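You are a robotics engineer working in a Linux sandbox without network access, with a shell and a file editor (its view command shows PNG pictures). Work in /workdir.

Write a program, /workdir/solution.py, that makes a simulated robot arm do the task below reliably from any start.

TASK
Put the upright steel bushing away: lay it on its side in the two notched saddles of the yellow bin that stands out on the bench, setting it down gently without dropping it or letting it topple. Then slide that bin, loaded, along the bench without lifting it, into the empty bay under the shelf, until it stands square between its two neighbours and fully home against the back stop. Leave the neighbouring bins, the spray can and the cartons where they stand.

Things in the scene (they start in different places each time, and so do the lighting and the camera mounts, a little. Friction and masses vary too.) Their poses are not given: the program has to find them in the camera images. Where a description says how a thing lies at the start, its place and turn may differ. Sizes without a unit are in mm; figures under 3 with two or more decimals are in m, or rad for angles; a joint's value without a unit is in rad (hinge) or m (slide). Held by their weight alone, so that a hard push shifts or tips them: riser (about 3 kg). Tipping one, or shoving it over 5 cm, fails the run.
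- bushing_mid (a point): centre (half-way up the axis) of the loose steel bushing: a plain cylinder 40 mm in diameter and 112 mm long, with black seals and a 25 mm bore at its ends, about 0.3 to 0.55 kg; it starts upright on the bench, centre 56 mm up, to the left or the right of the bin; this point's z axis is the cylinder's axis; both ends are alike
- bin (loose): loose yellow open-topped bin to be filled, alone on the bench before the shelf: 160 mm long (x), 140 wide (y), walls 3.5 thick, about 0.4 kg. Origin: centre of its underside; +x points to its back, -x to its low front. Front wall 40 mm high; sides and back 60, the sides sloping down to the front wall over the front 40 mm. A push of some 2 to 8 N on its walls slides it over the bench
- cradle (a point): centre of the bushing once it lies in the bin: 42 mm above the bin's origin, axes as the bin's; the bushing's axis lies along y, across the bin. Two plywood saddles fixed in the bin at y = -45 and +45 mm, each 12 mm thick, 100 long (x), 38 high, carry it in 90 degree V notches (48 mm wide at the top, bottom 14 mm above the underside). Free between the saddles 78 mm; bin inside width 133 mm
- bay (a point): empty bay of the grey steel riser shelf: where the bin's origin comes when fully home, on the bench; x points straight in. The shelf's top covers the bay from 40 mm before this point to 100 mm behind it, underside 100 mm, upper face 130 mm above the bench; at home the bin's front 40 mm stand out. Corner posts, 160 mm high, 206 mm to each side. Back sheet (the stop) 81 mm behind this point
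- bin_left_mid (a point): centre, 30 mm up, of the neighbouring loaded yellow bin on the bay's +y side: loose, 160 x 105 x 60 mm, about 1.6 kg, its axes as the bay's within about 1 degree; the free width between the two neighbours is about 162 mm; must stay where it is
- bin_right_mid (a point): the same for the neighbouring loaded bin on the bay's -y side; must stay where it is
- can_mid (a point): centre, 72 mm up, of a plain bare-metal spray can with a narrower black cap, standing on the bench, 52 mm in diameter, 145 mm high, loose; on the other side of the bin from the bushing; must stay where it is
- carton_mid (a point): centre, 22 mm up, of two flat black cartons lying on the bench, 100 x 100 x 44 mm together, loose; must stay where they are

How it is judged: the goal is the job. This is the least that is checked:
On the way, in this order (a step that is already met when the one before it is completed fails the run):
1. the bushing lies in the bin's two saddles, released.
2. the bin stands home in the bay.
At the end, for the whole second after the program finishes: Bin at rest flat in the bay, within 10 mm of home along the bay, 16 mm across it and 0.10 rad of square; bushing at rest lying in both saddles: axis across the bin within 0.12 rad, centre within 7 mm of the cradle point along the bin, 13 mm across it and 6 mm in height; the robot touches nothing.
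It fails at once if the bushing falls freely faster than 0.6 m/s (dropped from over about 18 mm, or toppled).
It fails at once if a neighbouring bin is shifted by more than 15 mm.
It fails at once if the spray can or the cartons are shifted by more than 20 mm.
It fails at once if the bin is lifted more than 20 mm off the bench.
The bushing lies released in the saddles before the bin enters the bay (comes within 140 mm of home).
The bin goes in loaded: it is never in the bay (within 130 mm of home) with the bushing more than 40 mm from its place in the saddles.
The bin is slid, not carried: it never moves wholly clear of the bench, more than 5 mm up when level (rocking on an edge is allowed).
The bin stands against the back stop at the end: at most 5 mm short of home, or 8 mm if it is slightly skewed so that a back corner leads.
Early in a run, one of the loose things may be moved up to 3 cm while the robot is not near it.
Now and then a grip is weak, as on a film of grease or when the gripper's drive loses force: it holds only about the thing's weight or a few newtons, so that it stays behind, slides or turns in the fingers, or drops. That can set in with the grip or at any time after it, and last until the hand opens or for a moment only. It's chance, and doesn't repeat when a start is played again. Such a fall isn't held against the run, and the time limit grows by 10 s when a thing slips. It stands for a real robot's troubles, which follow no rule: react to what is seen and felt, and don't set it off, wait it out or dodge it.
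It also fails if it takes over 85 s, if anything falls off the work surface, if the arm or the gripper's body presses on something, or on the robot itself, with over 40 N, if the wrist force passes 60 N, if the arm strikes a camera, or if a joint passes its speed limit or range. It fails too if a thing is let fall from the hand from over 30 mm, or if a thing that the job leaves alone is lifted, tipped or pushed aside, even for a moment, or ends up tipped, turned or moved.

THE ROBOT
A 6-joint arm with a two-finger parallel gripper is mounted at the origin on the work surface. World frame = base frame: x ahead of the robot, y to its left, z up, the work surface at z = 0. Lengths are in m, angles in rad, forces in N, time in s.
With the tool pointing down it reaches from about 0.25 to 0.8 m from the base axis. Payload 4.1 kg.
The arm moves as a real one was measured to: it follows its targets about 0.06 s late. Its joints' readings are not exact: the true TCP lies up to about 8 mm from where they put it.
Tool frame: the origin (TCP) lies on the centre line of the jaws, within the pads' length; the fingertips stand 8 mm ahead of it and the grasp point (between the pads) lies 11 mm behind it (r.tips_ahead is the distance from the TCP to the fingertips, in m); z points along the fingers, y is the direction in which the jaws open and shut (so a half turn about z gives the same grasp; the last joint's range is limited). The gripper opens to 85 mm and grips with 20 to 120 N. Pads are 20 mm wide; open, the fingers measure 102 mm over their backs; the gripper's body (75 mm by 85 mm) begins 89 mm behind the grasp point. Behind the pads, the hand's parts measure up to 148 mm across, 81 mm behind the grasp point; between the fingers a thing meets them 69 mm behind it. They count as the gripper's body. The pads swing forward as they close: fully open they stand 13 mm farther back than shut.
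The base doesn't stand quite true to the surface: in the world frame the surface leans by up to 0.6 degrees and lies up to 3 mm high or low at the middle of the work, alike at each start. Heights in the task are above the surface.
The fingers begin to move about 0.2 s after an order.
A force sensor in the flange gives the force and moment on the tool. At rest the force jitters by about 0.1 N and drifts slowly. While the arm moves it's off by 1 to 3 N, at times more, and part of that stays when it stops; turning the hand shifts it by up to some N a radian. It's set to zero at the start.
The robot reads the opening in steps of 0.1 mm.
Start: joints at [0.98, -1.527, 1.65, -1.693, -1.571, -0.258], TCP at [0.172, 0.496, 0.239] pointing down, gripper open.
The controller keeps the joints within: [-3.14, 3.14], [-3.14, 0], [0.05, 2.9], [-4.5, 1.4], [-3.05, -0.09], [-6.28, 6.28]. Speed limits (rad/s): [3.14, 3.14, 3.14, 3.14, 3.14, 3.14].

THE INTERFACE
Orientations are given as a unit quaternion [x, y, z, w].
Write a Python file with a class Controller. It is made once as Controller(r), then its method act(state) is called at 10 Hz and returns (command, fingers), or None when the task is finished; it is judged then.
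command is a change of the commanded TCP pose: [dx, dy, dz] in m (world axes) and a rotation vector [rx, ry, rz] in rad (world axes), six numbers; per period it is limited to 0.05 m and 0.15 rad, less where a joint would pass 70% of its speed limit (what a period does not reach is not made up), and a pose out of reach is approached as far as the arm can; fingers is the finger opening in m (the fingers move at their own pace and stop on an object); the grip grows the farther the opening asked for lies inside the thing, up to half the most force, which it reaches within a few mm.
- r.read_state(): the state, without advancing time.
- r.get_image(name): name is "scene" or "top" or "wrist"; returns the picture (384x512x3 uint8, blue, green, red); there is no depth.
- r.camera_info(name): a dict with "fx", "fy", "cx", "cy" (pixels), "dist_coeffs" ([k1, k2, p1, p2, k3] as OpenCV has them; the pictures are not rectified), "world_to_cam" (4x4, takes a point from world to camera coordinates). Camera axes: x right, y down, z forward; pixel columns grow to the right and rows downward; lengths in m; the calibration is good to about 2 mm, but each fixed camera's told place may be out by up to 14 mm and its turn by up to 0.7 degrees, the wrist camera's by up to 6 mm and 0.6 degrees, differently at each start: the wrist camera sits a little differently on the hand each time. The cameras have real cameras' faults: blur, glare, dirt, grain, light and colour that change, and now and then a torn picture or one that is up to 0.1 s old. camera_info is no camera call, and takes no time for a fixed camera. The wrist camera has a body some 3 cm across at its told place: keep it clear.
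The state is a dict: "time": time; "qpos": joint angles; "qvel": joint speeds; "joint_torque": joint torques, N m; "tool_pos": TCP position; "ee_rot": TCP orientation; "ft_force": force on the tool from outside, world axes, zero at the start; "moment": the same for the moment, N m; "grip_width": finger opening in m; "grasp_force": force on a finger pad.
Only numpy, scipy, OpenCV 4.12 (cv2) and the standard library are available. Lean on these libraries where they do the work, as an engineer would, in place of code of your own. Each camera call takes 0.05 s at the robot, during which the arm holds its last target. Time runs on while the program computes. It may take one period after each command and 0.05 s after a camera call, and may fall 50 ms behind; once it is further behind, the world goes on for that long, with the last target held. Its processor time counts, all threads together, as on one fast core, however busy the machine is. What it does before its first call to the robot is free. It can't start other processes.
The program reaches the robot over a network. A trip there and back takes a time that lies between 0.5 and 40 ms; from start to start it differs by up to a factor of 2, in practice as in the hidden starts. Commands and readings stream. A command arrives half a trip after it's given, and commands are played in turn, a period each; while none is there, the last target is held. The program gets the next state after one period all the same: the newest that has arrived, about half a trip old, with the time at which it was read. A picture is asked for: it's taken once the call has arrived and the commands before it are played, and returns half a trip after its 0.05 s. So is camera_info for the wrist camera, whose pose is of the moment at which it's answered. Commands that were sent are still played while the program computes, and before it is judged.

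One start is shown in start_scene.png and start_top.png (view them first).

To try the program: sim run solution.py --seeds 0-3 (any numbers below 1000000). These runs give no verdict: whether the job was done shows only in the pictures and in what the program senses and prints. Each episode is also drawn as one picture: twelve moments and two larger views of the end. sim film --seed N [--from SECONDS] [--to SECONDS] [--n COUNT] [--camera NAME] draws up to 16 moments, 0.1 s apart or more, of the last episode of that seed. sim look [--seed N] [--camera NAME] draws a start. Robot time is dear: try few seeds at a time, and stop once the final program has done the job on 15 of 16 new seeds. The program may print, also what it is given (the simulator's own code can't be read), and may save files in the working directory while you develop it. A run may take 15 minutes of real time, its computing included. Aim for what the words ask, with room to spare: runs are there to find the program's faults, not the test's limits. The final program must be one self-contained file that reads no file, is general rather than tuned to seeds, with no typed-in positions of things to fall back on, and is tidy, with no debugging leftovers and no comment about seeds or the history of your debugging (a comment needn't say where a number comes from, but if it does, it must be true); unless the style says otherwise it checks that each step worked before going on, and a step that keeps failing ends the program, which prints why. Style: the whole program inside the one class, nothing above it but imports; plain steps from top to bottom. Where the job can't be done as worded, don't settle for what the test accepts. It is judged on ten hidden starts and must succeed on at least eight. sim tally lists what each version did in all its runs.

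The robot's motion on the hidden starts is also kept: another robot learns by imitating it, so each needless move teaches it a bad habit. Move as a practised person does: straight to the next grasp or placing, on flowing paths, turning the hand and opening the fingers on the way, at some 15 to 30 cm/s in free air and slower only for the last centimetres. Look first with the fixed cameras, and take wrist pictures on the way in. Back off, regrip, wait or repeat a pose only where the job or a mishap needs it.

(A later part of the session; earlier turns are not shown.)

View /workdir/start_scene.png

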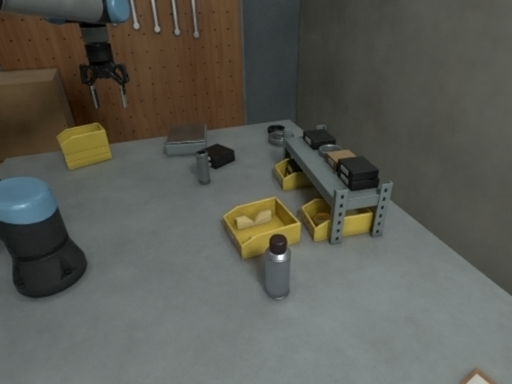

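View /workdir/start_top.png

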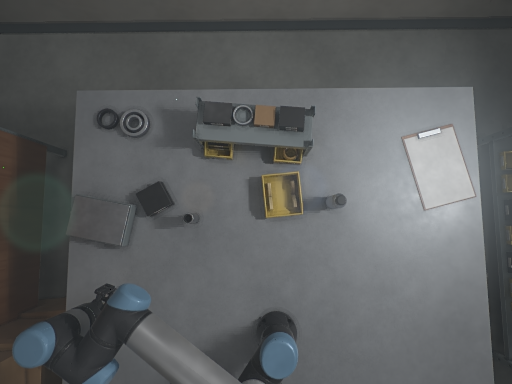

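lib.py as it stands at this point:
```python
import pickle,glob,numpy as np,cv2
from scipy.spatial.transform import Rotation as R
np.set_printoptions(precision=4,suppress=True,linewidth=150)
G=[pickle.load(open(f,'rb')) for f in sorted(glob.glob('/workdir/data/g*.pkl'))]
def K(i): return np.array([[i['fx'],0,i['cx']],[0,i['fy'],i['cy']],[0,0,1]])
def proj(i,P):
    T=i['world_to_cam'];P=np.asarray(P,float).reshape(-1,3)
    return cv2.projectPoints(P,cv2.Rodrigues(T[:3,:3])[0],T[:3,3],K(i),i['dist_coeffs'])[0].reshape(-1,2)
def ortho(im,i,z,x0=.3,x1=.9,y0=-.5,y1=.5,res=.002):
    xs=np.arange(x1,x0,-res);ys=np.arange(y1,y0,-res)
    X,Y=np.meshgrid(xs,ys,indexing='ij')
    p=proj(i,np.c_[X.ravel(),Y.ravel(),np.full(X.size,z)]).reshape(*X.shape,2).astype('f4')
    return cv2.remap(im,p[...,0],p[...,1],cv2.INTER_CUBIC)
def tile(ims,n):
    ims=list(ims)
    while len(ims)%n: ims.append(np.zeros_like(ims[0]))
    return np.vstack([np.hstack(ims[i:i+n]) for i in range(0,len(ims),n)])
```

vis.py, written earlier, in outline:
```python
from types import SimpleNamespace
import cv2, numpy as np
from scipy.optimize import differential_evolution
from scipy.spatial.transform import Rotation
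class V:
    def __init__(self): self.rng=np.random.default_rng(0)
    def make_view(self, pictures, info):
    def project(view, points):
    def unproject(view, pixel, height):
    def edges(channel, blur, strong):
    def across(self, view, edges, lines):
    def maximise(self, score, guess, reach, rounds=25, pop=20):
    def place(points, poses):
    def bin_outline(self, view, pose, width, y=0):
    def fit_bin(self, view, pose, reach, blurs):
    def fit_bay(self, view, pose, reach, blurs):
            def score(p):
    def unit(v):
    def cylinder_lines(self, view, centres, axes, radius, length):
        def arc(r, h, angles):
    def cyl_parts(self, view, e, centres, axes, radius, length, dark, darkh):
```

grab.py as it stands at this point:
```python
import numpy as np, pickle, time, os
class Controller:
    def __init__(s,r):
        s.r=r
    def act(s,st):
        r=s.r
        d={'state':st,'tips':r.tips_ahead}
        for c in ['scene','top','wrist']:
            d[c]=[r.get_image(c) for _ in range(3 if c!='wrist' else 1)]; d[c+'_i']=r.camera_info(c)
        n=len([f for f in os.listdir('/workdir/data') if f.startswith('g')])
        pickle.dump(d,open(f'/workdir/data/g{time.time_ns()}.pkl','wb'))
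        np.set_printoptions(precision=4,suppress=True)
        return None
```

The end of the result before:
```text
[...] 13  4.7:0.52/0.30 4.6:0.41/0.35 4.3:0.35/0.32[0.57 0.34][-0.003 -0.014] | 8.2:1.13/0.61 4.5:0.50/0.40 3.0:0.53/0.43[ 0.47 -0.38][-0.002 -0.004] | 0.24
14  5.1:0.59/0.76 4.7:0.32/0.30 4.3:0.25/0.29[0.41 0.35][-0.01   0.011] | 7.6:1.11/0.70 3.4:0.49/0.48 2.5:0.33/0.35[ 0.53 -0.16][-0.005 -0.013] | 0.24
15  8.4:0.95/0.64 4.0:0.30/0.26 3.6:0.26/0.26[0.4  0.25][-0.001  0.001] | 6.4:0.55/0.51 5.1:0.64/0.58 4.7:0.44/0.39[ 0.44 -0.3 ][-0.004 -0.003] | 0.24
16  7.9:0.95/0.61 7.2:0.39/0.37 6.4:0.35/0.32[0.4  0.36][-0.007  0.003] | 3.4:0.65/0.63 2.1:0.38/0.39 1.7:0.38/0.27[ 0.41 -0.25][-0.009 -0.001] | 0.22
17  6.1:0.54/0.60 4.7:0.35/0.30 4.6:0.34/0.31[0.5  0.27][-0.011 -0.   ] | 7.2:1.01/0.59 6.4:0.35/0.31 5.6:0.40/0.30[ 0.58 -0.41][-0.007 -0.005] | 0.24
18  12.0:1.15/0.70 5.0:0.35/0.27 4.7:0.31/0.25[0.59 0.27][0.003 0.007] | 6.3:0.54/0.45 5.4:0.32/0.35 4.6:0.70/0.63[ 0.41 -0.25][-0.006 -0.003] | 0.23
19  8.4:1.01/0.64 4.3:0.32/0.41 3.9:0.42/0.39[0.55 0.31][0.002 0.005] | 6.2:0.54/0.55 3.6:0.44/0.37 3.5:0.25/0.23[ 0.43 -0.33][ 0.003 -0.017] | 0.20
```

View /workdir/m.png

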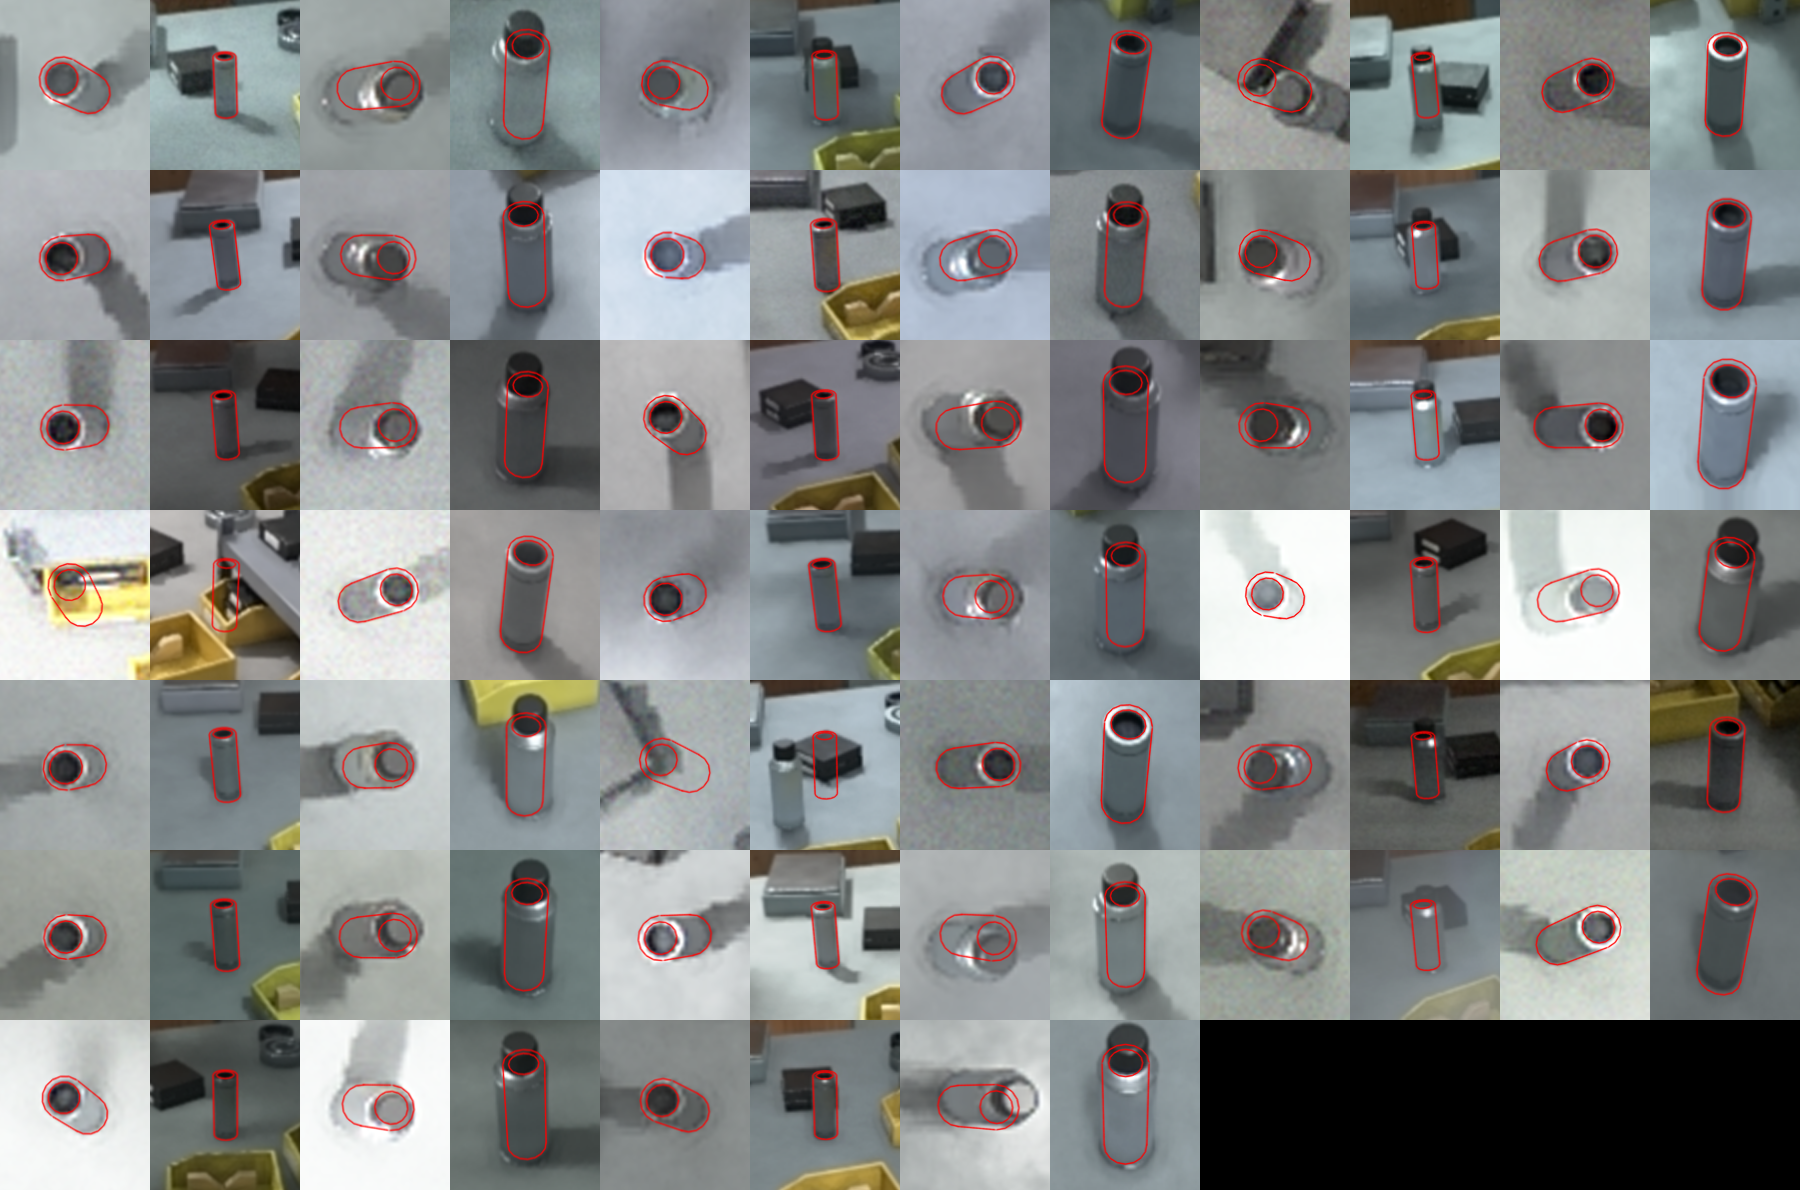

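```bash
cd /workdir; cat > t3.py <<'E'
from lib import *
from vis import V
v=V();ims=[];W=[]
for g in G:
    T=np.eye(4);T[:3,:3]=R.from_quat(g['state']['ee_rot']).as_matrix();T[:3,3]=g['state']['tool_pos']
    i=dict(g['wrist_i']);i['world_to_cam']=i['world_to_cam']@T
    w=v.make_view(g['wrist'],i);W.append((w,v.edges(w.grey,2,4),v.edges(w.grey,.9,4)))
def lines(hw,y,t,tip,l=.03):
    out=[]
    for s in(-1,1):
        c=np.array([(-hw,s*y,tip-l),(-hw,s*y,tip),(hw,s*y,tip),(hw,s*(y+t),tip),(hw,s*(y+t),tip-l*.6)])
        out+=[np.linspace(a,b,7) for a,b in zip(c,c[1:])]
    return np.array(out)
def sc(w,e,L,p):
    x=(L[None]-p[:,None,None]).reshape(-1,7,3)
    return abs(v.across(w,e,x).mean(1)).reshape(len(p),-1).mean(1)
geo=np.array([.011,.0427,.007,-.005])
for it in range(3):
    P=[]
    for w,e2,e in W:
        p,q=v.maximise(lambda p:sc(w,e,lines(*geo),p),[0,0,0],[.01,.01,.01],30,30);P.append(np.r_[p,q])
    P=np.array(P);print(geo,P.mean(0),P.std(0))
    from scipy.optimize import minimize
    geo=minimize(lambda g:-sum(sc(w,e,lines(*g),p[None,:3])[0] for (w,_,e),p in zip(W,P)),geo,method='Nelder-Mead').x
print(P)
for (w,_,_),p in zip(W,P):
    im=cv2.resize(w.picture.astype('u1'),None,fx=2,fy=2,interpolation=2)
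    for l in lines(*geo): cv2.polylines(im,[((v.project(w,l-p[:3])*2+.5)*16).astype('i4')],False,(0,0,255),1,16,4)
    ims.append(im[430:670,360:860])
cv2.imwrite('m.png',tile(ims,4))
E
python3 t3.py
```

View /workdir/m.png

```text
[ 0.011   0.0427  0.007  -0.005 ] [0.0029 0.0011 0.0032 0.5618] [0.0023 0.0023 0.0025 0.0727]
[ 0.0097  0.0435  0.0066 -0.0017] [0.0029 0.0008 0.0035 0.6658] [0.0025 0.0024 0.0027 0.0766]
[ 0.0097  0.0435  0.0066 -0.0017] [0.0029 0.0008 0.0035 0.6658] [0.0025 0.0024 0.0027 0.0766]
[[ 0.005  -0.0014  0.0035  0.6036]
 [ 0.0045  0.0044  0.0032  0.7581]
 [ 0.0069 -0.0007  0.0009  0.4391]
 [ 0.0015  0.0007  0.0048  0.5883]
 [-0.0021 -0.0013 -0.0014  0.5784]
 [ 0.0002  0.0003 -0.0016  0.7262]
 [ 0.0021 -0.0015  0.0067  0.7398]
 [ 0.0021  0.0022  0.0044  0.6853]
 [ 0.0036  0.0025  0.0038  0.6709]
 [ 0.0017 -0.0023  0.0032  0.5763]
 [ 0.0055  0.0043 -0.0012  0.737 ]
 [ 0.0064 -0.0015  0.0015  0.6854]
 [ 0.0001  0.0013  0.0065  0.7049]
 [ 0.0019 -0.0026  0.0052  0.6299]
 [ 0.0043 -0.0006  0.0037  0.6972]
 [ 0.0014  0.0063  0.0063  0.729 ]
 [-0.0015  0.0013  0.0061  0.6237]
 [ 0.0053  0.0015  0.0059  0.7315]
 [ 0.0056 -0.0005  0.0069  0.7004]
 [ 0.0032  0.0038  0.0017  0.71  ]]
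```

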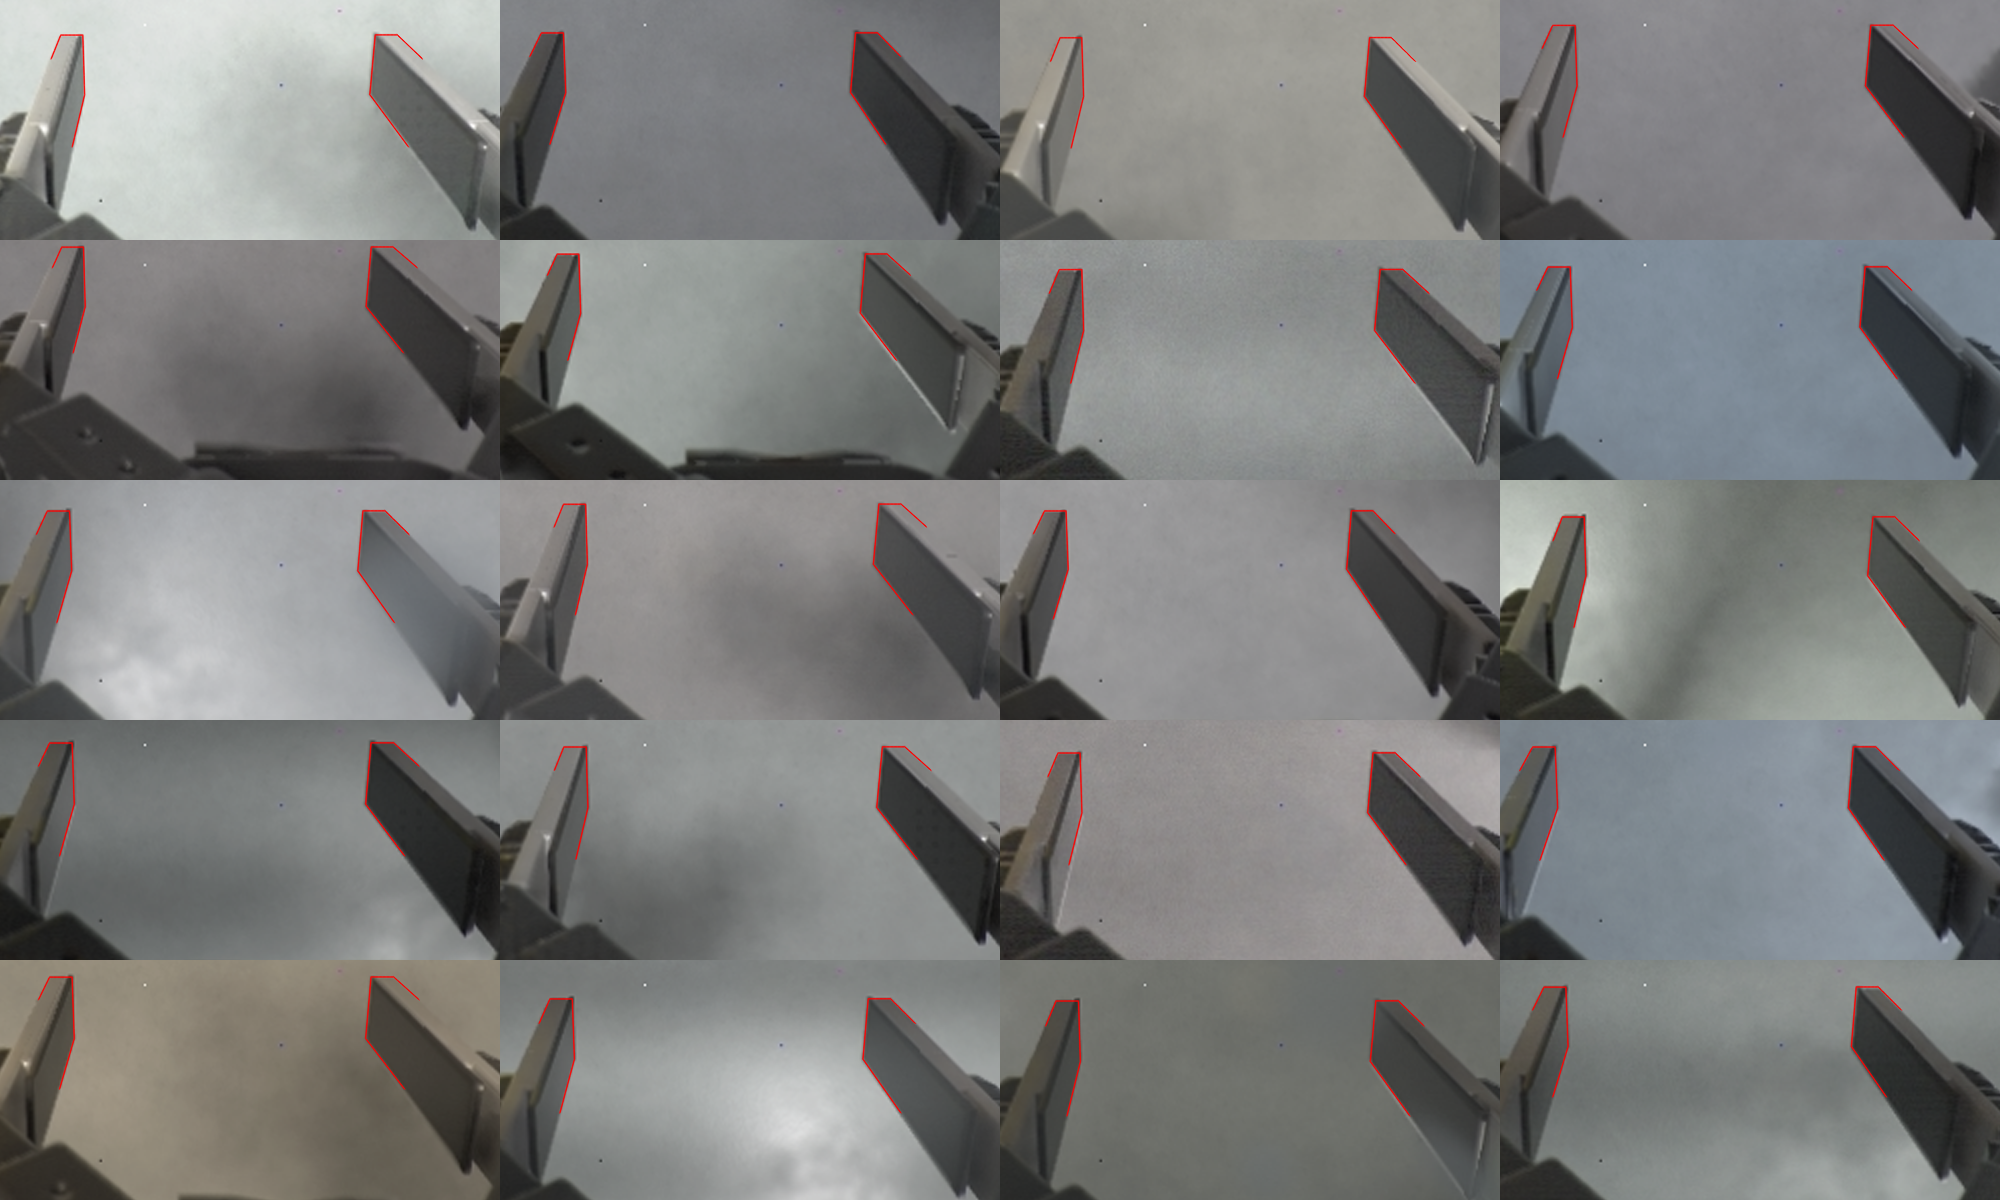

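```bash
cd /workdir; cat > solution.py <<'E'
from types import SimpleNamespace

import cv2
import numpy as np
from scipy.interpolate import BPoly
from scipy.optimize import differential_evolution
from scipy.spatial.transform import Rotation


class Controller:
    """Lays the bushing in the bin's saddles, then slides the bin home under the shelf.

    A hand pose is [x, y, z, heading, tilt, roll] of the point between the pads. At zero tilt and
    roll the fingers point down and the wrist camera sits on the heading's side; tilt swings the
    fingers towards the heading, roll swings them along the jaws' line.
    A bin or bay pose is [x, y, z, yaw].
    """

    RADIUS, LENGTH, SEAL_RADIUS = 0.020, 0.112, 0.0145
    CRADLE = np.array([0.0, 0.0, 0.042])
    FRONT_WALL = -0.078
    GRASP_BEHIND_TCP = 0.012
    TIPS_AHEAD_OF_GRASP = 0.020
    PICK_TILT = np.radians(55)
    PUSH_ROLL = np.radians(35)
    OPEN = 0.085
    PERIOD = 0.1
    UP = np.array([0.0, 0.0, 1.0])

    class Failed(Exception):
        """A step that keeps failing; the message says why."""

    def __init__(self, r):
        cv2.setNumThreads(1)
        self.r = r
        self.fingers = self.OPEN
        self.steps = self.job()

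    def act(self, state):
        self.state = state
        try:
            return next(self.steps, None)
        except self.Failed as reason:
            print("Stopped:", reason)
            return None

    # ---------------------------------------------------------------- the job

    def job(self):
        self.survey()
        yield from self.pick_bushing()
        yield from self.lay_bushing()
        yield from self.pinch_bin()
        yield from self.line_up_bin()
        yield from self.push_home()

    def survey(self):
        self.pose = self.measured_pose()
        self.calibrate_wrist_camera()
        top, scene = self.look("top", 3), self.look("scene", 2)
        grid = self.bench_grid((0.3, 0.9), (-0.35, 0.35), 0.04, 0.004)
        yellow = cv2.blur(cv2.remap(top.yellow, self.project(top, grid), None, cv2.INTER_LINEAR), (38, 34))
        x, y, _ = grid.reshape(-1, 3)[yellow.argmax()]
        self.bin, q = self.fit_bin(top, [x, y, 0, 0], [0.03, 0.03, 0, 0.5])
        self.bay_top, q2 = self.fit_bay(top, [x + 0.22, y, 0, 0], [0.08, 0.24, 0, 0.2])
        in_scene, _ = self.fit_bin(scene, self.bin, [0.04, 0.06, 0, 0.05])
        scene.eye = scene.eye + (self.bin - in_scene)[:3]
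        self.bushing, q3 = self.find_upright_bushing(top, scene)
        self.axis = self.UP
        self.log("survey", self.bin, q, self.bay_top, q2, self.bushing, q3)

    def pick_bushing(self):
        side = np.sign(self.bushing[1] - self.bin[1])
        heading = np.clip(np.arctan2(self.bushing[1], self.bushing[0]) + side * 0.8, -1.5, 1.5)
        angles = [heading, self.PICK_TILT, 0]
        along = self.rotation(angles).apply(self.UP)
        before = self.bushing - 0.10 * along
        yield from self.move([[*(before - 0.05 * along)[:2], 0.25, *angles], [*before, *angles]], 0.3)
        yield from self.wait(2)
        view = self.look("wrist")
        self.bushing, q = self.fit_upright(view, self.bushing, 0.05)
        self.log("bushing", self.bushing, q)
        yield from self.move([[*(self.bushing - back * along), *angles] for back in (0.07, 0.04, 0)], 0.15)
        yield from self.grip(0.028)
        self.held = np.array([0, 0, self.PICK_TILT - np.pi / 2])
        self.log("held", *self.fit_held(self.look("wrist")))

    def laying_pose(self, height):
        heading = self.bin[3] + np.pi / 2
        heading += np.pi * np.round((self.pose[3] - heading) / np.pi)
        angles = [heading, self.held[2], 0]
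        centre = self.place([self.CRADLE], self.bin)[0, 0] + height * self.UP
        return np.r_[centre - self.rotation(angles).apply([self.held[0], 0, self.held[1]]), angles]

    def lay_bushing(self):
        yield from self.move([self.raised(self.pose, 0.09), self.laying_pose(0.11), self.laying_pose(0.06)], 0.25)
        yield from self.wait(2)
        view = self.look("wrist")
        self.bin, q = self.fit_bin(view, self.bin, [0.05, 0.05, 0.01, 0.25])
        self.held, q2 = self.fit_held(view)
        self.log("bin", self.bin, q, self.held, q2)
        yield from self.move([self.laying_pose(0.035), self.laying_pose(0.012)], 0.12, end_speed=0.02)
        yield from self.move([self.laying_pose(0.008)], 0.02, end_speed=0.02)
        rest = self.force()
        touched = yield from self.move([self.laying_pose(-0.012)], 0.015, until=lambda: self.force()[2] - rest[2] > 5)
        self.log("touch", touched, self.pose - self.laying_pose(0))
        self.fingers = 0.06
        yield from self.wait(5)

    def pinch_pose(self, bin_pose, height=0.0):
        heading = bin_pose[3] + np.pi / 2
        heading += np.pi * np.round((self.pose[3] - heading) / np.pi)
        return np.r_[self.place([[self.FRONT_WALL, 0, 0.038 + height]], bin_pose)[0, 0], heading, 0, 0]

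    def pinch_bin(self):
        yield from self.move([self.raised(self.pose, 0.08), self.pinch_pose(self.bin, 0.08), self.pinch_pose(self.bin, 0.055)], 0.2)
        self.fingers = 0.03
        yield from self.wait(2)
        view, top = self.look("wrist"), self.look("top")
        self.look("scene")
        self.bin, q = self.fit_bin(view, self.bin, [0.02, 0.02, 0.01, 0.15])
        bin_top, q2 = self.fit_bin(top, self.bin * [1, 1, 0, 1], [0.035, 0.035, 0, 0.04])
        self.bay = self.bay_top + (self.bin - bin_top) * [1, 1, 1, 0]
        self.log("bin2", self.bin, q, bin_top, q2)
        yield from self.move([self.pinch_pose(self.bin, 0.03), self.pinch_pose(self.bin)], 0.1)
        self.free_force = self.force()
        yield from self.grip(0.0)

    def in_bay(self, x, y=0.0, yaw=0.0):
        return np.r_[self.place([[x, y, 0]], self.bay)[0, 0], self.bay[3] + yaw]

    def line_up_bin(self):
        x, y, _, yaw = self.relative(self.bin, self.bay)
        clear = min(x, -0.178 - 0.07 * abs(yaw))
        path = [self.in_bay(clear, y, yaw / 2), self.in_bay(clear, 0), self.in_bay(-0.178)]
        yield from self.move([self.pinch_pose(p) for p in path], 0.1, ride=True)
        self.bin = path[-1]
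        yield from self.wait(2)
        top = self.look("top")
        self.look("scene"), self.look("wrist")
        bin_top, q = self.fit_bin(top, self.bin - self.bay + self.bay_top, [0.03, 0.03, 0, 0.2])
        error = self.relative(bin_top, self.bay_top) - self.relative(self.bin, self.bay)
        self.log("staged", error, q)
        self.bay = self.bay - np.r_[error[:2], 0, 0]

    def push_pose(self, x, lean):
        pose = self.pinch_pose(self.in_bay(x))
        sign = np.sign(np.sin(pose[3] - self.bay[3]))
        tip = pose[:3] - self.TIPS_AHEAD_OF_GRASP * self.UP - 0.002 * self.inward()
        pose[5] = sign * lean
        pose[:3] = tip - self.rotation(pose[3:]).apply([0, -sign * 0.013, self.TIPS_AHEAD_OF_GRASP])
        return pose

    def inward(self):
        return np.array([np.cos(self.bay[3]), np.sin(self.bay[3]), 0])

    def push_home(self):
        yield from self.move([self.pinch_pose(self.in_bay(x)) for x in (-0.172, -0.15, -0.08)], 0.1, ride=True)
        self.fingers = 0.026
        yield from self.wait(3)
        yield from self.move([self.push_pose(-0.07, self.PUSH_ROLL), self.push_pose(-0.016, self.PUSH_ROLL)], 0.12, end_speed=0.015)
        yield from self.move([self.push_pose(-0.010, self.PUSH_ROLL)], 0.015, end_speed=0.015)
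        sliding = self.force()
        touched = yield from self.move([self.push_pose(0.012, self.PUSH_ROLL)], 0.012,
                                       until=lambda: (sliding - self.force()) @ self.inward() > 5)
        self.log("home", touched, sliding, self.pose - self.push_pose(0, self.PUSH_ROLL))
        along = self.rotation(self.pose[3:]).apply(self.UP)
        back = np.r_[-along, 0, 0, 0]
        yield from self.move([self.pose + 0.09 * back], 0.15)
        yield from self.wait(2)
        top = self.look("top")
        self.look("scene"), self.look("wrist")

    def log(self, *a):
        pass

    # ---------------------------------------------------------------- moving

    @staticmethod
    def rotation(angles):
        heading, tilt, roll = angles
        return Rotation.from_euler("ZYX", [heading, -tilt, np.pi + roll])

    def raised(self, pose, height):
        return pose + np.r_[height * self.UP, 0, 0, 0]

    def force(self):
        return np.asarray(self.state["ft_force"])

    def measured_pose(self):
        turn = Rotation.from_quat(self.state["ee_rot"])
        heading, pitch, roll = (turn * Rotation.from_rotvec([np.pi, 0, 0])).as_euler("ZYX")
        return np.r_[self.state["tool_pos"] - turn.apply(self.UP) * self.GRASP_BEHIND_TCP, heading, -pitch, roll]

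    def command(self, pose):
        """The command that takes the commanded hand pose to the given one."""
        old, new = self.rotation(self.pose[3:]), self.rotation(pose[3:])
        shift = pose[:3] - self.pose[:3] + (new.apply(self.UP) - old.apply(self.UP)) * self.GRASP_BEHIND_TCP
        self.pose = pose
        self.last_speed = 0.0
        return np.r_[shift, (new * old.inv()).as_rotvec()], self.fingers

    def wait(self, periods):
        for _ in range(periods):
            yield self.command(self.pose)

    def move(self, controls, speed, end_speed=0.0, until=None, ride=False):
        """Follows the Bezier curve with these control poses; True if until() cut it short."""
        curve = BPoly(np.array([self.pose, *controls])[:, None], [0, 1])
        u = np.linspace(0, 1, 200)
        steps = np.diff(curve(u), axis=0)
        lengths = np.maximum(np.linalg.norm(steps[:, :3], axis=1), 0.22 * np.linalg.norm(steps[:, 3:], axis=1)) + 1e-9
        s = np.r_[0, np.cumsum(lengths)]
        start_speed = getattr(self, "last_speed", 0.0)
        speeds = np.minimum(speed, np.sqrt(np.minimum(start_speed ** 2 + 2 * 0.6 * s, end_speed ** 2 + 2 * 0.4 * (s[-1] - s))))
        t = np.r_[0, np.cumsum(2 * lengths / (speeds[1:] + speeds[:-1]))]
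        count = max(1, int(np.ceil(t[-1] / self.PERIOD)))
        lift = 0.0
        for pose in curve(np.interp(np.linspace(0, t[-1], count + 1)[1:], t, u)):
            if until and until():
                return True
            if ride:
                lift += np.clip(2e-5 * (self.force()[2] - self.free_force[2] - 2), -0.0005, 0.0005)
            yield self.command(self.raised(pose, lift))
        self.last_speed = end_speed
        if ride:
            self.bay[2] += lift
        return False

    def grip(self, opening):
        """Closes the fingers and waits until they have stopped."""
        self.fingers = opening
        yield from self.wait(3)
        for _ in range(15):
            width = self.state["grip_width"]
            yield from self.wait(1)
            if abs(self.state["grip_width"] - width) < 0.001 and self.state["grasp_force"] > 1:
                break

    # ---------------------------------------------------------------- geometry

    @staticmethod
    def unit(vectors):
        return vectors / np.linalg.norm(vectors, axis=-1, keepdims=True)

    @staticmethod
    def place(points, poses):
        """Points of a bin's frame in the world, for each of the poses."""
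        poses = np.atleast_2d(poses)
        cos, sin = np.cos(poses[:, 3:4]), np.sin(poses[:, 3:4])
        x, y, z = np.transpose(points)
        return np.stack([poses[:, 0:1] + cos * x - sin * y, poses[:, 1:2] + sin * x + cos * y, poses[:, 2:3] + z], axis=-1)

    @staticmethod
    def relative(pose, frame):
        return np.r_[Rotation.from_euler("z", -frame[3]).apply(pose[:3] - frame[:3]), pose[3] - frame[3]]

    @staticmethod
    def bench_grid(xs, ys, z, step):
        return np.stack(np.meshgrid(np.arange(*xs, step), np.arange(*ys, step), [z], indexing="ij"), axis=-1)[:, :, 0]

    @staticmethod
    def project(view, points):
        rays = (points - view.eye) @ (view.turn @ view.K.T)
        return (rays[..., :2] / np.maximum(rays[..., 2:], 1e-3)).astype(np.float32)

    # ---------------------------------------------------------------- seeing

    def look(self, name, count=1):
        """An undistorted picture with its camera's pose. The arm must be still for the wrist camera."""
        pictures = [self.r.get_image(name).astype(np.float32) for _ in range(count)]
        info = self.r.camera_info(name)
        K = np.array([[info["fx"], 0, info["cx"]], [0, info["fy"], info["cy"]], [0, 0, 1]])
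        picture = cv2.undistort(np.mean(pictures, axis=0), K, np.asarray(info["dist_coeffs"]))
        pose = np.linalg.inv(info["world_to_cam"])
        view = SimpleNamespace(K=K, turn=pose[:3, :3], eye=pose[:3, 3],
                               grey=40 * np.log(picture @ np.float32([1, 1, 1]) / 3 + 20),
                               yellow=picture @ np.float32([-1, 0.5, 0.5]))
        if name == "wrist":
            view.eye = view.eye + view.turn @ self.wrist_shift
        return view

    @staticmethod
    def edges(channel, blur, strong):
        """The picture's gradient, compressed so that a step of height `strong` counts one half."""
        smooth = cv2.GaussianBlur(channel, (0, 0), blur)
        gx, gy = (cv2.Sobel(smooth, cv2.CV_32F, *order, scale=0.31 * blur) for order in ((1, 0), (0, 1)))
        size = cv2.magnitude(gx, gy) + strong
        return cv2.merge([gx / size, gy / size])

    def across(self, view, edges, lines):
        """The signed gradient across each piece of each of the 3D polylines."""
        pixels = self.project(view, lines)
        step = np.diff(pixels, axis=1)
        gradient = cv2.remap(edges, pixels[:, :-1] + step / 2, None, cv2.INTER_LINEAR)
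        cross = gradient[..., 1] * step[..., 0] - gradient[..., 0] * step[..., 1]
        return cross / (np.hypot(step[..., 0], step[..., 1]) + 1e-6)

    @staticmethod
    def maximise(score, guess, reach, rounds=25, population=20):
        """The best parameters within reach of the guess, and their score; score takes many at once."""
        guess, reach = np.asarray(guess, float), np.asarray(reach, float)
        fit = differential_evolution(lambda p: -score(guess + p.T), np.c_[-reach, reach], x0=0 * guess,
                                     popsize=population, maxiter=rounds, tol=0, polish=False,
                                     vectorized=True, updating="deferred", rng=0)
        return guess + fit.x, -fit.fun

    def in_hand_frame(self, view):
        """The wrist view with its camera's pose given relative to the hand."""
        return SimpleNamespace(**{**vars(view), "turn": self.mount.turn, "eye": self.mount.eye})

    def calibrate_wrist_camera(self):
        """Corrects the wrist camera's told place by fitting the outlines of the open finger pads."""
        self.wrist_shift = np.zeros(3)
        view = self.look("wrist")
        to_hand = self.rotation(self.pose[3:]).inv()
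        self.mount = SimpleNamespace(turn=to_hand.as_matrix() @ view.turn, eye=to_hand.apply(view.eye - self.pose[:3]))
        view = self.in_hand_frame(view)
        pad = np.array([(-0.0097, 0.0435, -0.023), (-0.0097, 0.0435, 0.007), (0.0097, 0.0435, 0.007),
                        (0.0097, 0.050, 0.007), (0.0097, 0.050, -0.011)])
        lines = np.array([np.linspace(a, b, 7) * [1, side, 1] for side in (-1, 1) for a, b in zip(pad, pad[1:])])
        edges = self.edges(view.grey, 0.9, 4)

        def score(shifts):
            support = self.across(view, edges, (lines - shifts[:, None, None]).reshape(-1, 7, 3))
            return abs(support.mean(axis=1)).reshape(len(shifts), -1).mean(axis=1)

        shift, quality = self.maximise(score, np.zeros(3), [0.01] * 3, population=30)
        self.log("mount", shift, quality)
        if quality > 0.35:
            self.mount.eye += shift
            self.wrist_shift = self.mount.turn.T @ shift

    def bin_outline(self, view, pose, width, y=0.0):
        """The silhouette, in the pose's frame, of a bin standing y to the left of that pose."""
        profile = [(-0.08, 0), (0.08, 0), (0.08, 0.06), (-0.04, 0.06), (-0.08, 0.04)]
        corners = np.array([(x, y + side * width / 2, z) for x, z in profile for side in (-1, 1)])
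        hull = corners[cv2.convexHull(self.project(view, self.place(corners, pose)[0]), returnPoints=False)[:, 0]]
        runs = [np.linspace(a, b, int(np.linalg.norm(b - a) / 0.008) + 1, endpoint=False)
                for a, b in zip(hull, np.roll(hull, -1, axis=0))]
        return np.vstack([*runs, hull[:1]])

    def pixels_per_metre(self, view, point):
        return view.K[0, 0] / np.linalg.norm(point[:3] - view.eye)

    def fit_bin(self, view, pose, reach):
        for blur in (0.008 * self.pixels_per_metre(view, pose), 1.0):
            edges, line = self.edges(view.yellow, blur, 40), self.bin_outline(view, pose, 0.14)
            pose, quality = self.maximise(lambda p: self.across(view, edges, self.place(line, p)).mean(axis=1), pose, reach)
            reach = np.minimum(reach, [0.006, 0.006, 0.006, 0.05])
        return pose, quality

    def fit_bay(self, view, pose, reach):
        """Fits the fronts of the two neighbouring bins, which stand out from under the shelf."""
        for blur in (3.0, 1.0):
            edges = self.edges(view.yellow, blur, 40)
            line = np.vstack([self.bin_outline(view, pose, 0.105, side * 0.1345) for side in (-1, 1)])
            seen = (line[1:, 0] < -0.025) & (line[:-1, 0] < -0.025) & (line[1:, 1] * line[:-1, 1] > 0)
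            pose, quality = self.maximise(lambda p: self.across(view, edges, self.place(line, p))[:, seen].mean(axis=1),
                                          pose, reach, population=40)
            reach = np.minimum(reach, [0.008, 0.008, 0, 0.06])
        return pose, quality

    def bushing_lines(self, view, centres, axes):
        """The two flanks, the rims of the far and near ends and the near end's seal, as the camera sees them."""
        sight = view.eye - centres
        axes = axes * np.where(np.sum(axes * sight, axis=-1, keepdims=True) < 0, -1, 1)
        side = self.unit(np.cross(axes, sight))
        front = np.cross(side, axes)
        graze = np.arcsin(np.minimum(self.RADIUS / np.sum(sight * front, axis=-1, keepdims=True), 1))

        def arc(radius, height, angles):
            return ((centres + height * axes)[:, None] + radius * np.cos(angles)[..., None] * side[:, None]
                    + radius * np.sin(angles)[..., None] * front[:, None])

        end, half = self.LENGTH / 2, np.linspace(0, np.pi, 9)
        run = np.linspace(-end, end, 13)[:, None] * axes[:, None]
        return [arc(self.RADIUS, 0, graze) + run, arc(self.RADIUS, 0, np.pi - graze) - run,
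                arc(self.RADIUS, -end, half), arc(self.RADIUS, end, half + np.pi),
                arc(self.SEAL_RADIUS, end, np.linspace(0, 2 * np.pi, 17))]

    def bushing_score(self, view, edges, centres, axes):
        left, right, far, near, seal = (self.across(view, edges, line).mean(axis=1)
                                        for line in self.bushing_lines(view, centres, axes))
        return (abs(left) + abs(right) + abs(far) / 2 + abs(near) / 2 - 2 * seal) / 5

    def find_upright_bushing(self, top, scene):
        """Tries the darkest round spots of the top picture against the bushing's outline in both pictures."""
        x, y = self.bin[:2]
        grid = self.bench_grid((x - 0.22, x + 0.14), (y - 0.55, y + 0.55), self.LENGTH, 0.003)
        spots = cv2.GaussianBlur(top.grey, (0, 0), 4) - cv2.GaussianBlur(top.grey, (0, 0), 2.5)
        spots = cv2.remap(spots, self.project(top, grid), None, cv2.INTER_LINEAR)
        peaks = (spots == cv2.dilate(spots, np.ones((9, 9)))) & (abs(grid[..., 1] - y) > 0.11)
        centres = grid[peaks][np.argsort(-spots[peaks])[:6]] * [1, 1, 0.5]
        searches = [(view, self.edges(view.grey, 0.85, 8), reach)
                    for view, reach in ((top, [0.005, 0.005, 0]), (scene, [0.014, 0.02, 0]))]
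        found = []
        for centre in centres:
            (in_top, a), (_, b) = (self.maximise(lambda p: self.bushing_score(view, edges, p, self.UP), centre, reach, 6)
                                   for view, edges, reach in searches)
            found.append((in_top, (a + b) / 2))
        return max(found, key=lambda fit: fit[1])

    def fit_upright(self, view, centre, reach):
        for blur, span, population in ((3.0, [reach, reach, 0], 60), (1.0, [0.008] * 3, 20)):
            edges = self.edges(view.grey, blur, 8)
            centre, quality = self.maximise(lambda p: self.bushing_score(view, edges, p, self.UP), centre, span, 20, population)
        return centre, quality

    def fit_held(self, view):
        """The bushing in the jaws: its centre's x and z in the hand's frame and the tilt that lays it level."""
        view, held, reach = self.in_hand_frame(view), self.held, [0.02, 0.02, 0.3]
        for blur in (3.0, 1.2):
            edges = self.edges(view.grey, blur, 8)

            def score(p):
                zero = np.zeros(len(p))
                return self.bushing_score(view, edges, np.c_[p[:, 0], zero, p[:, 1]], np.c_[np.cos(p[:, 2]), zero, np.sin(p[:, 2])])

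            held, quality = self.maximise(score, held, reach, 15)
            reach = [0.005, 0.005, 0.08]
        return held, quality
E
cat > harness.txt <<'E'

import pickle as _pk, time as _tm, os as _os
_Base = Controller
class _R:
    def __init__(s, r, c): s.r, s.c, s.tips_ahead = r, c, r.tips_ahead
    def get_image(s, n):
        im = s.r.get_image(n); s.c.rec['img'].append([n, s.c.state['time'], im, None, s.c.pose.copy()]); return im
    def camera_info(s, n):
        i = s.r.camera_info(n)
        for e in s.c.rec['img']:
            if e[0] == n and e[3] is None: e[3] = i
        return i
    def read_state(s): return s.r.read_state()
class Controller(_Base):
    def __init__(s, r):
        s.rec = dict(img=[], st=[], log=[]); np.set_printoptions(precision=4, suppress=True, linewidth=200)
        super().__init__(_R(r, s))
    def log(s, *a):
        s.rec['log'].append((s.state['time'], a, len(s.rec['img'])))
        print('%.1f' % s.state['time'], *[round(float(x), 2) if isinstance(x, (float, np.floating)) else x for x in a])
    def act(s, st):
        out = None
        try:
            out = super().act(st)
            s.rec['st'].append(dict(st, cmd=s.pose.copy(), meas=s.measured_pose(), fingers=s.fingers))
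        finally:
            if out is None or st['time'] > 80:
                out = None
                s.rec['mount'] = vars(s.mount); s.rec['shift'] = s.wrist_shift
                f = '/workdir/data/r%d.pkl' % _tm.time_ns(); _pk.dump(s.rec, open(f, 'wb')); print(f)
        return out
E
cat > go.sh <<'E'
#!/bin/bash
cd /workdir; cat solution.py harness.txt $2 > dev.py; sim run dev.py --seeds $1 | tee out.txt
python3 - <<'P'
import re,os
t=open('/workdir/out.txt').read()
for m in re.finditer(r'seed (\d+):(.*?)(?=\nseed \d+:|\Z)',t,re.S):
    f=re.findall(r'/workdir/data/r\d+.pkl',m.group(2))
    if f: os.rename(f[-1],f'/workdir/data/s{m.group(1)}.pkl')
P
E
chmod +x go.sh; time ./go.sh 0-1
```

```text
seed 0: stopped at 17.52 s: the arm or the gripper's body pressed on something with over 40 N (gripper body on bushing_c0) (17.52 s, 0.49 s of it while the program computed)
  peaks (forces smoothed over 0.04 s; joint_speed as a share of its limit): {'wrist_N': 44.44, 'joint_speed': 0.43}
  printed:
    0.0 mount [ 0.005  -0.0013  0.0002] 0.6
    0.0 survey [ 0.5253 -0.0542  0.     -0.1686] 0.59 [ 0.7465  0.0674  0.     -0.1059] 0.55 [0.5742 0.3064 0.056 ] 0.5
    3.2 bushing [0.5654 0.3029 0.0583] 0.43
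    5.1 held [ 0.006  -0.01   -0.6588] 0.34
    7.5 bin [ 0.5217 -0.0568  0.0072 -0.1821] 0.41 [ 0.0079 -0.007  -0.7253] 0.32
    9.0 touch True [0.     0.     0.0022 0.     0.     0.    ]
    11.1 bin2 [ 0.5228 -0.0625  0.0042 -0.1708] 0.3 [ 0.5264 -0.0539  0.     -0.1945] 0.37
    14.7 staged [ 0.004  -0.0025  0.      0.0121] 0.23
seed 1: stopped at 18.38 s: the arm or the gripper's body pressed on something with over 40 N (gripper body on bushing_c0) (18.38 s, 0.47 s of it while the program computed)
  peaks (forces smoothed over 0.04 s; joint_speed as a share of its limit): {'wrist_N': 51.13, 'joint_speed': 0.66}
  printed:
    0.0 mount [ 0.0045  0.0045 -0.0003] 0.76
    0.0 survey [ 0.499   0.0524  0.     -0.0239] 0.62 [0.688  0.083  0.     0.0893] 0.59 [ 0.5521 -0.262   0.056 ] 0.51
    4.1 bushing [ 0.5565 -0.304   0.0614] 0.33
    6.3 held [ 0.0069  0.0001 -0.7449] 0.33
    8.8 bin [ 0.5137  0.0291  0.0059 -0.0293] 0.31 [ 0.0119  0.0049 -0.8529] 0.3
    10.7 touch True [ 0.      0.     -0.0021  0.      0.      0.    ]
    12.9 bin2 [ 0.5149  0.0307  0.0084 -0.0281] 0.37 [ 0.4987  0.0524  0.     -0.0194] 0.5
    15.4 staged [ 0.0026 -0.      0.      0.0069] 0.5
seed 0 drawn, picture: /workdir/pics/film_22_0.png
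seed 1 drawn, picture: /workdir/pics/film_22_1.png
2 run

real	0m30.299s
user	0m0.063s
sys	0m0.018s
```

View /workdir/pics/film_22_1.png

```bash
cd /workdir; sim run grab.py --seeds 0 >/dev/null; ls -la data/s* data/r*; rm $(ls data/g* | tail -1)
```

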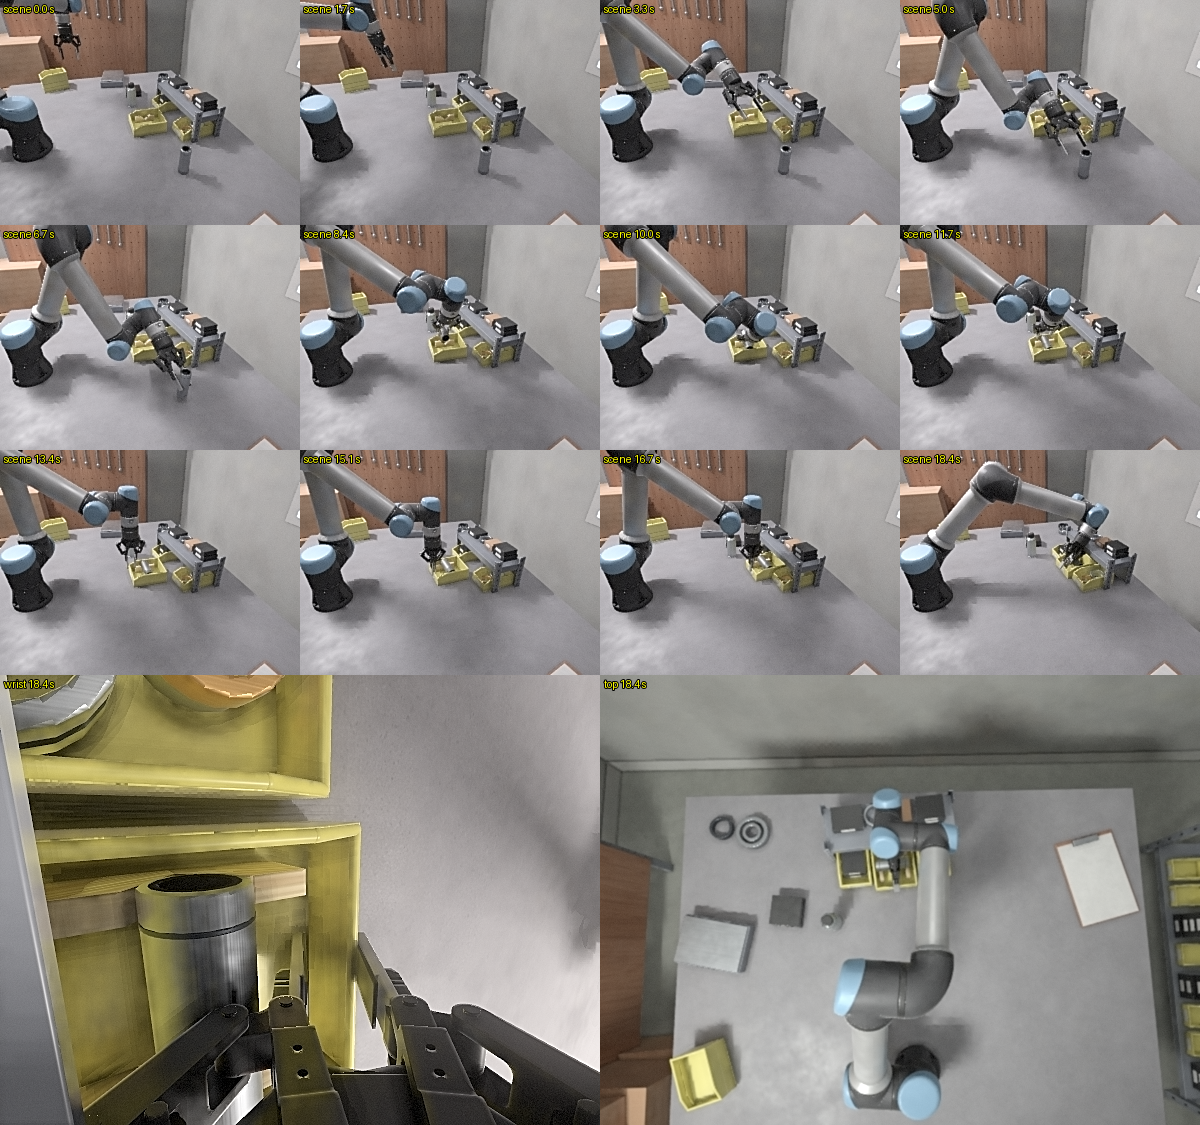

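```text
ls: cannot access 'data/s*': No such file or directory
ls: cannot access 'data/r*': No such file or directory
```

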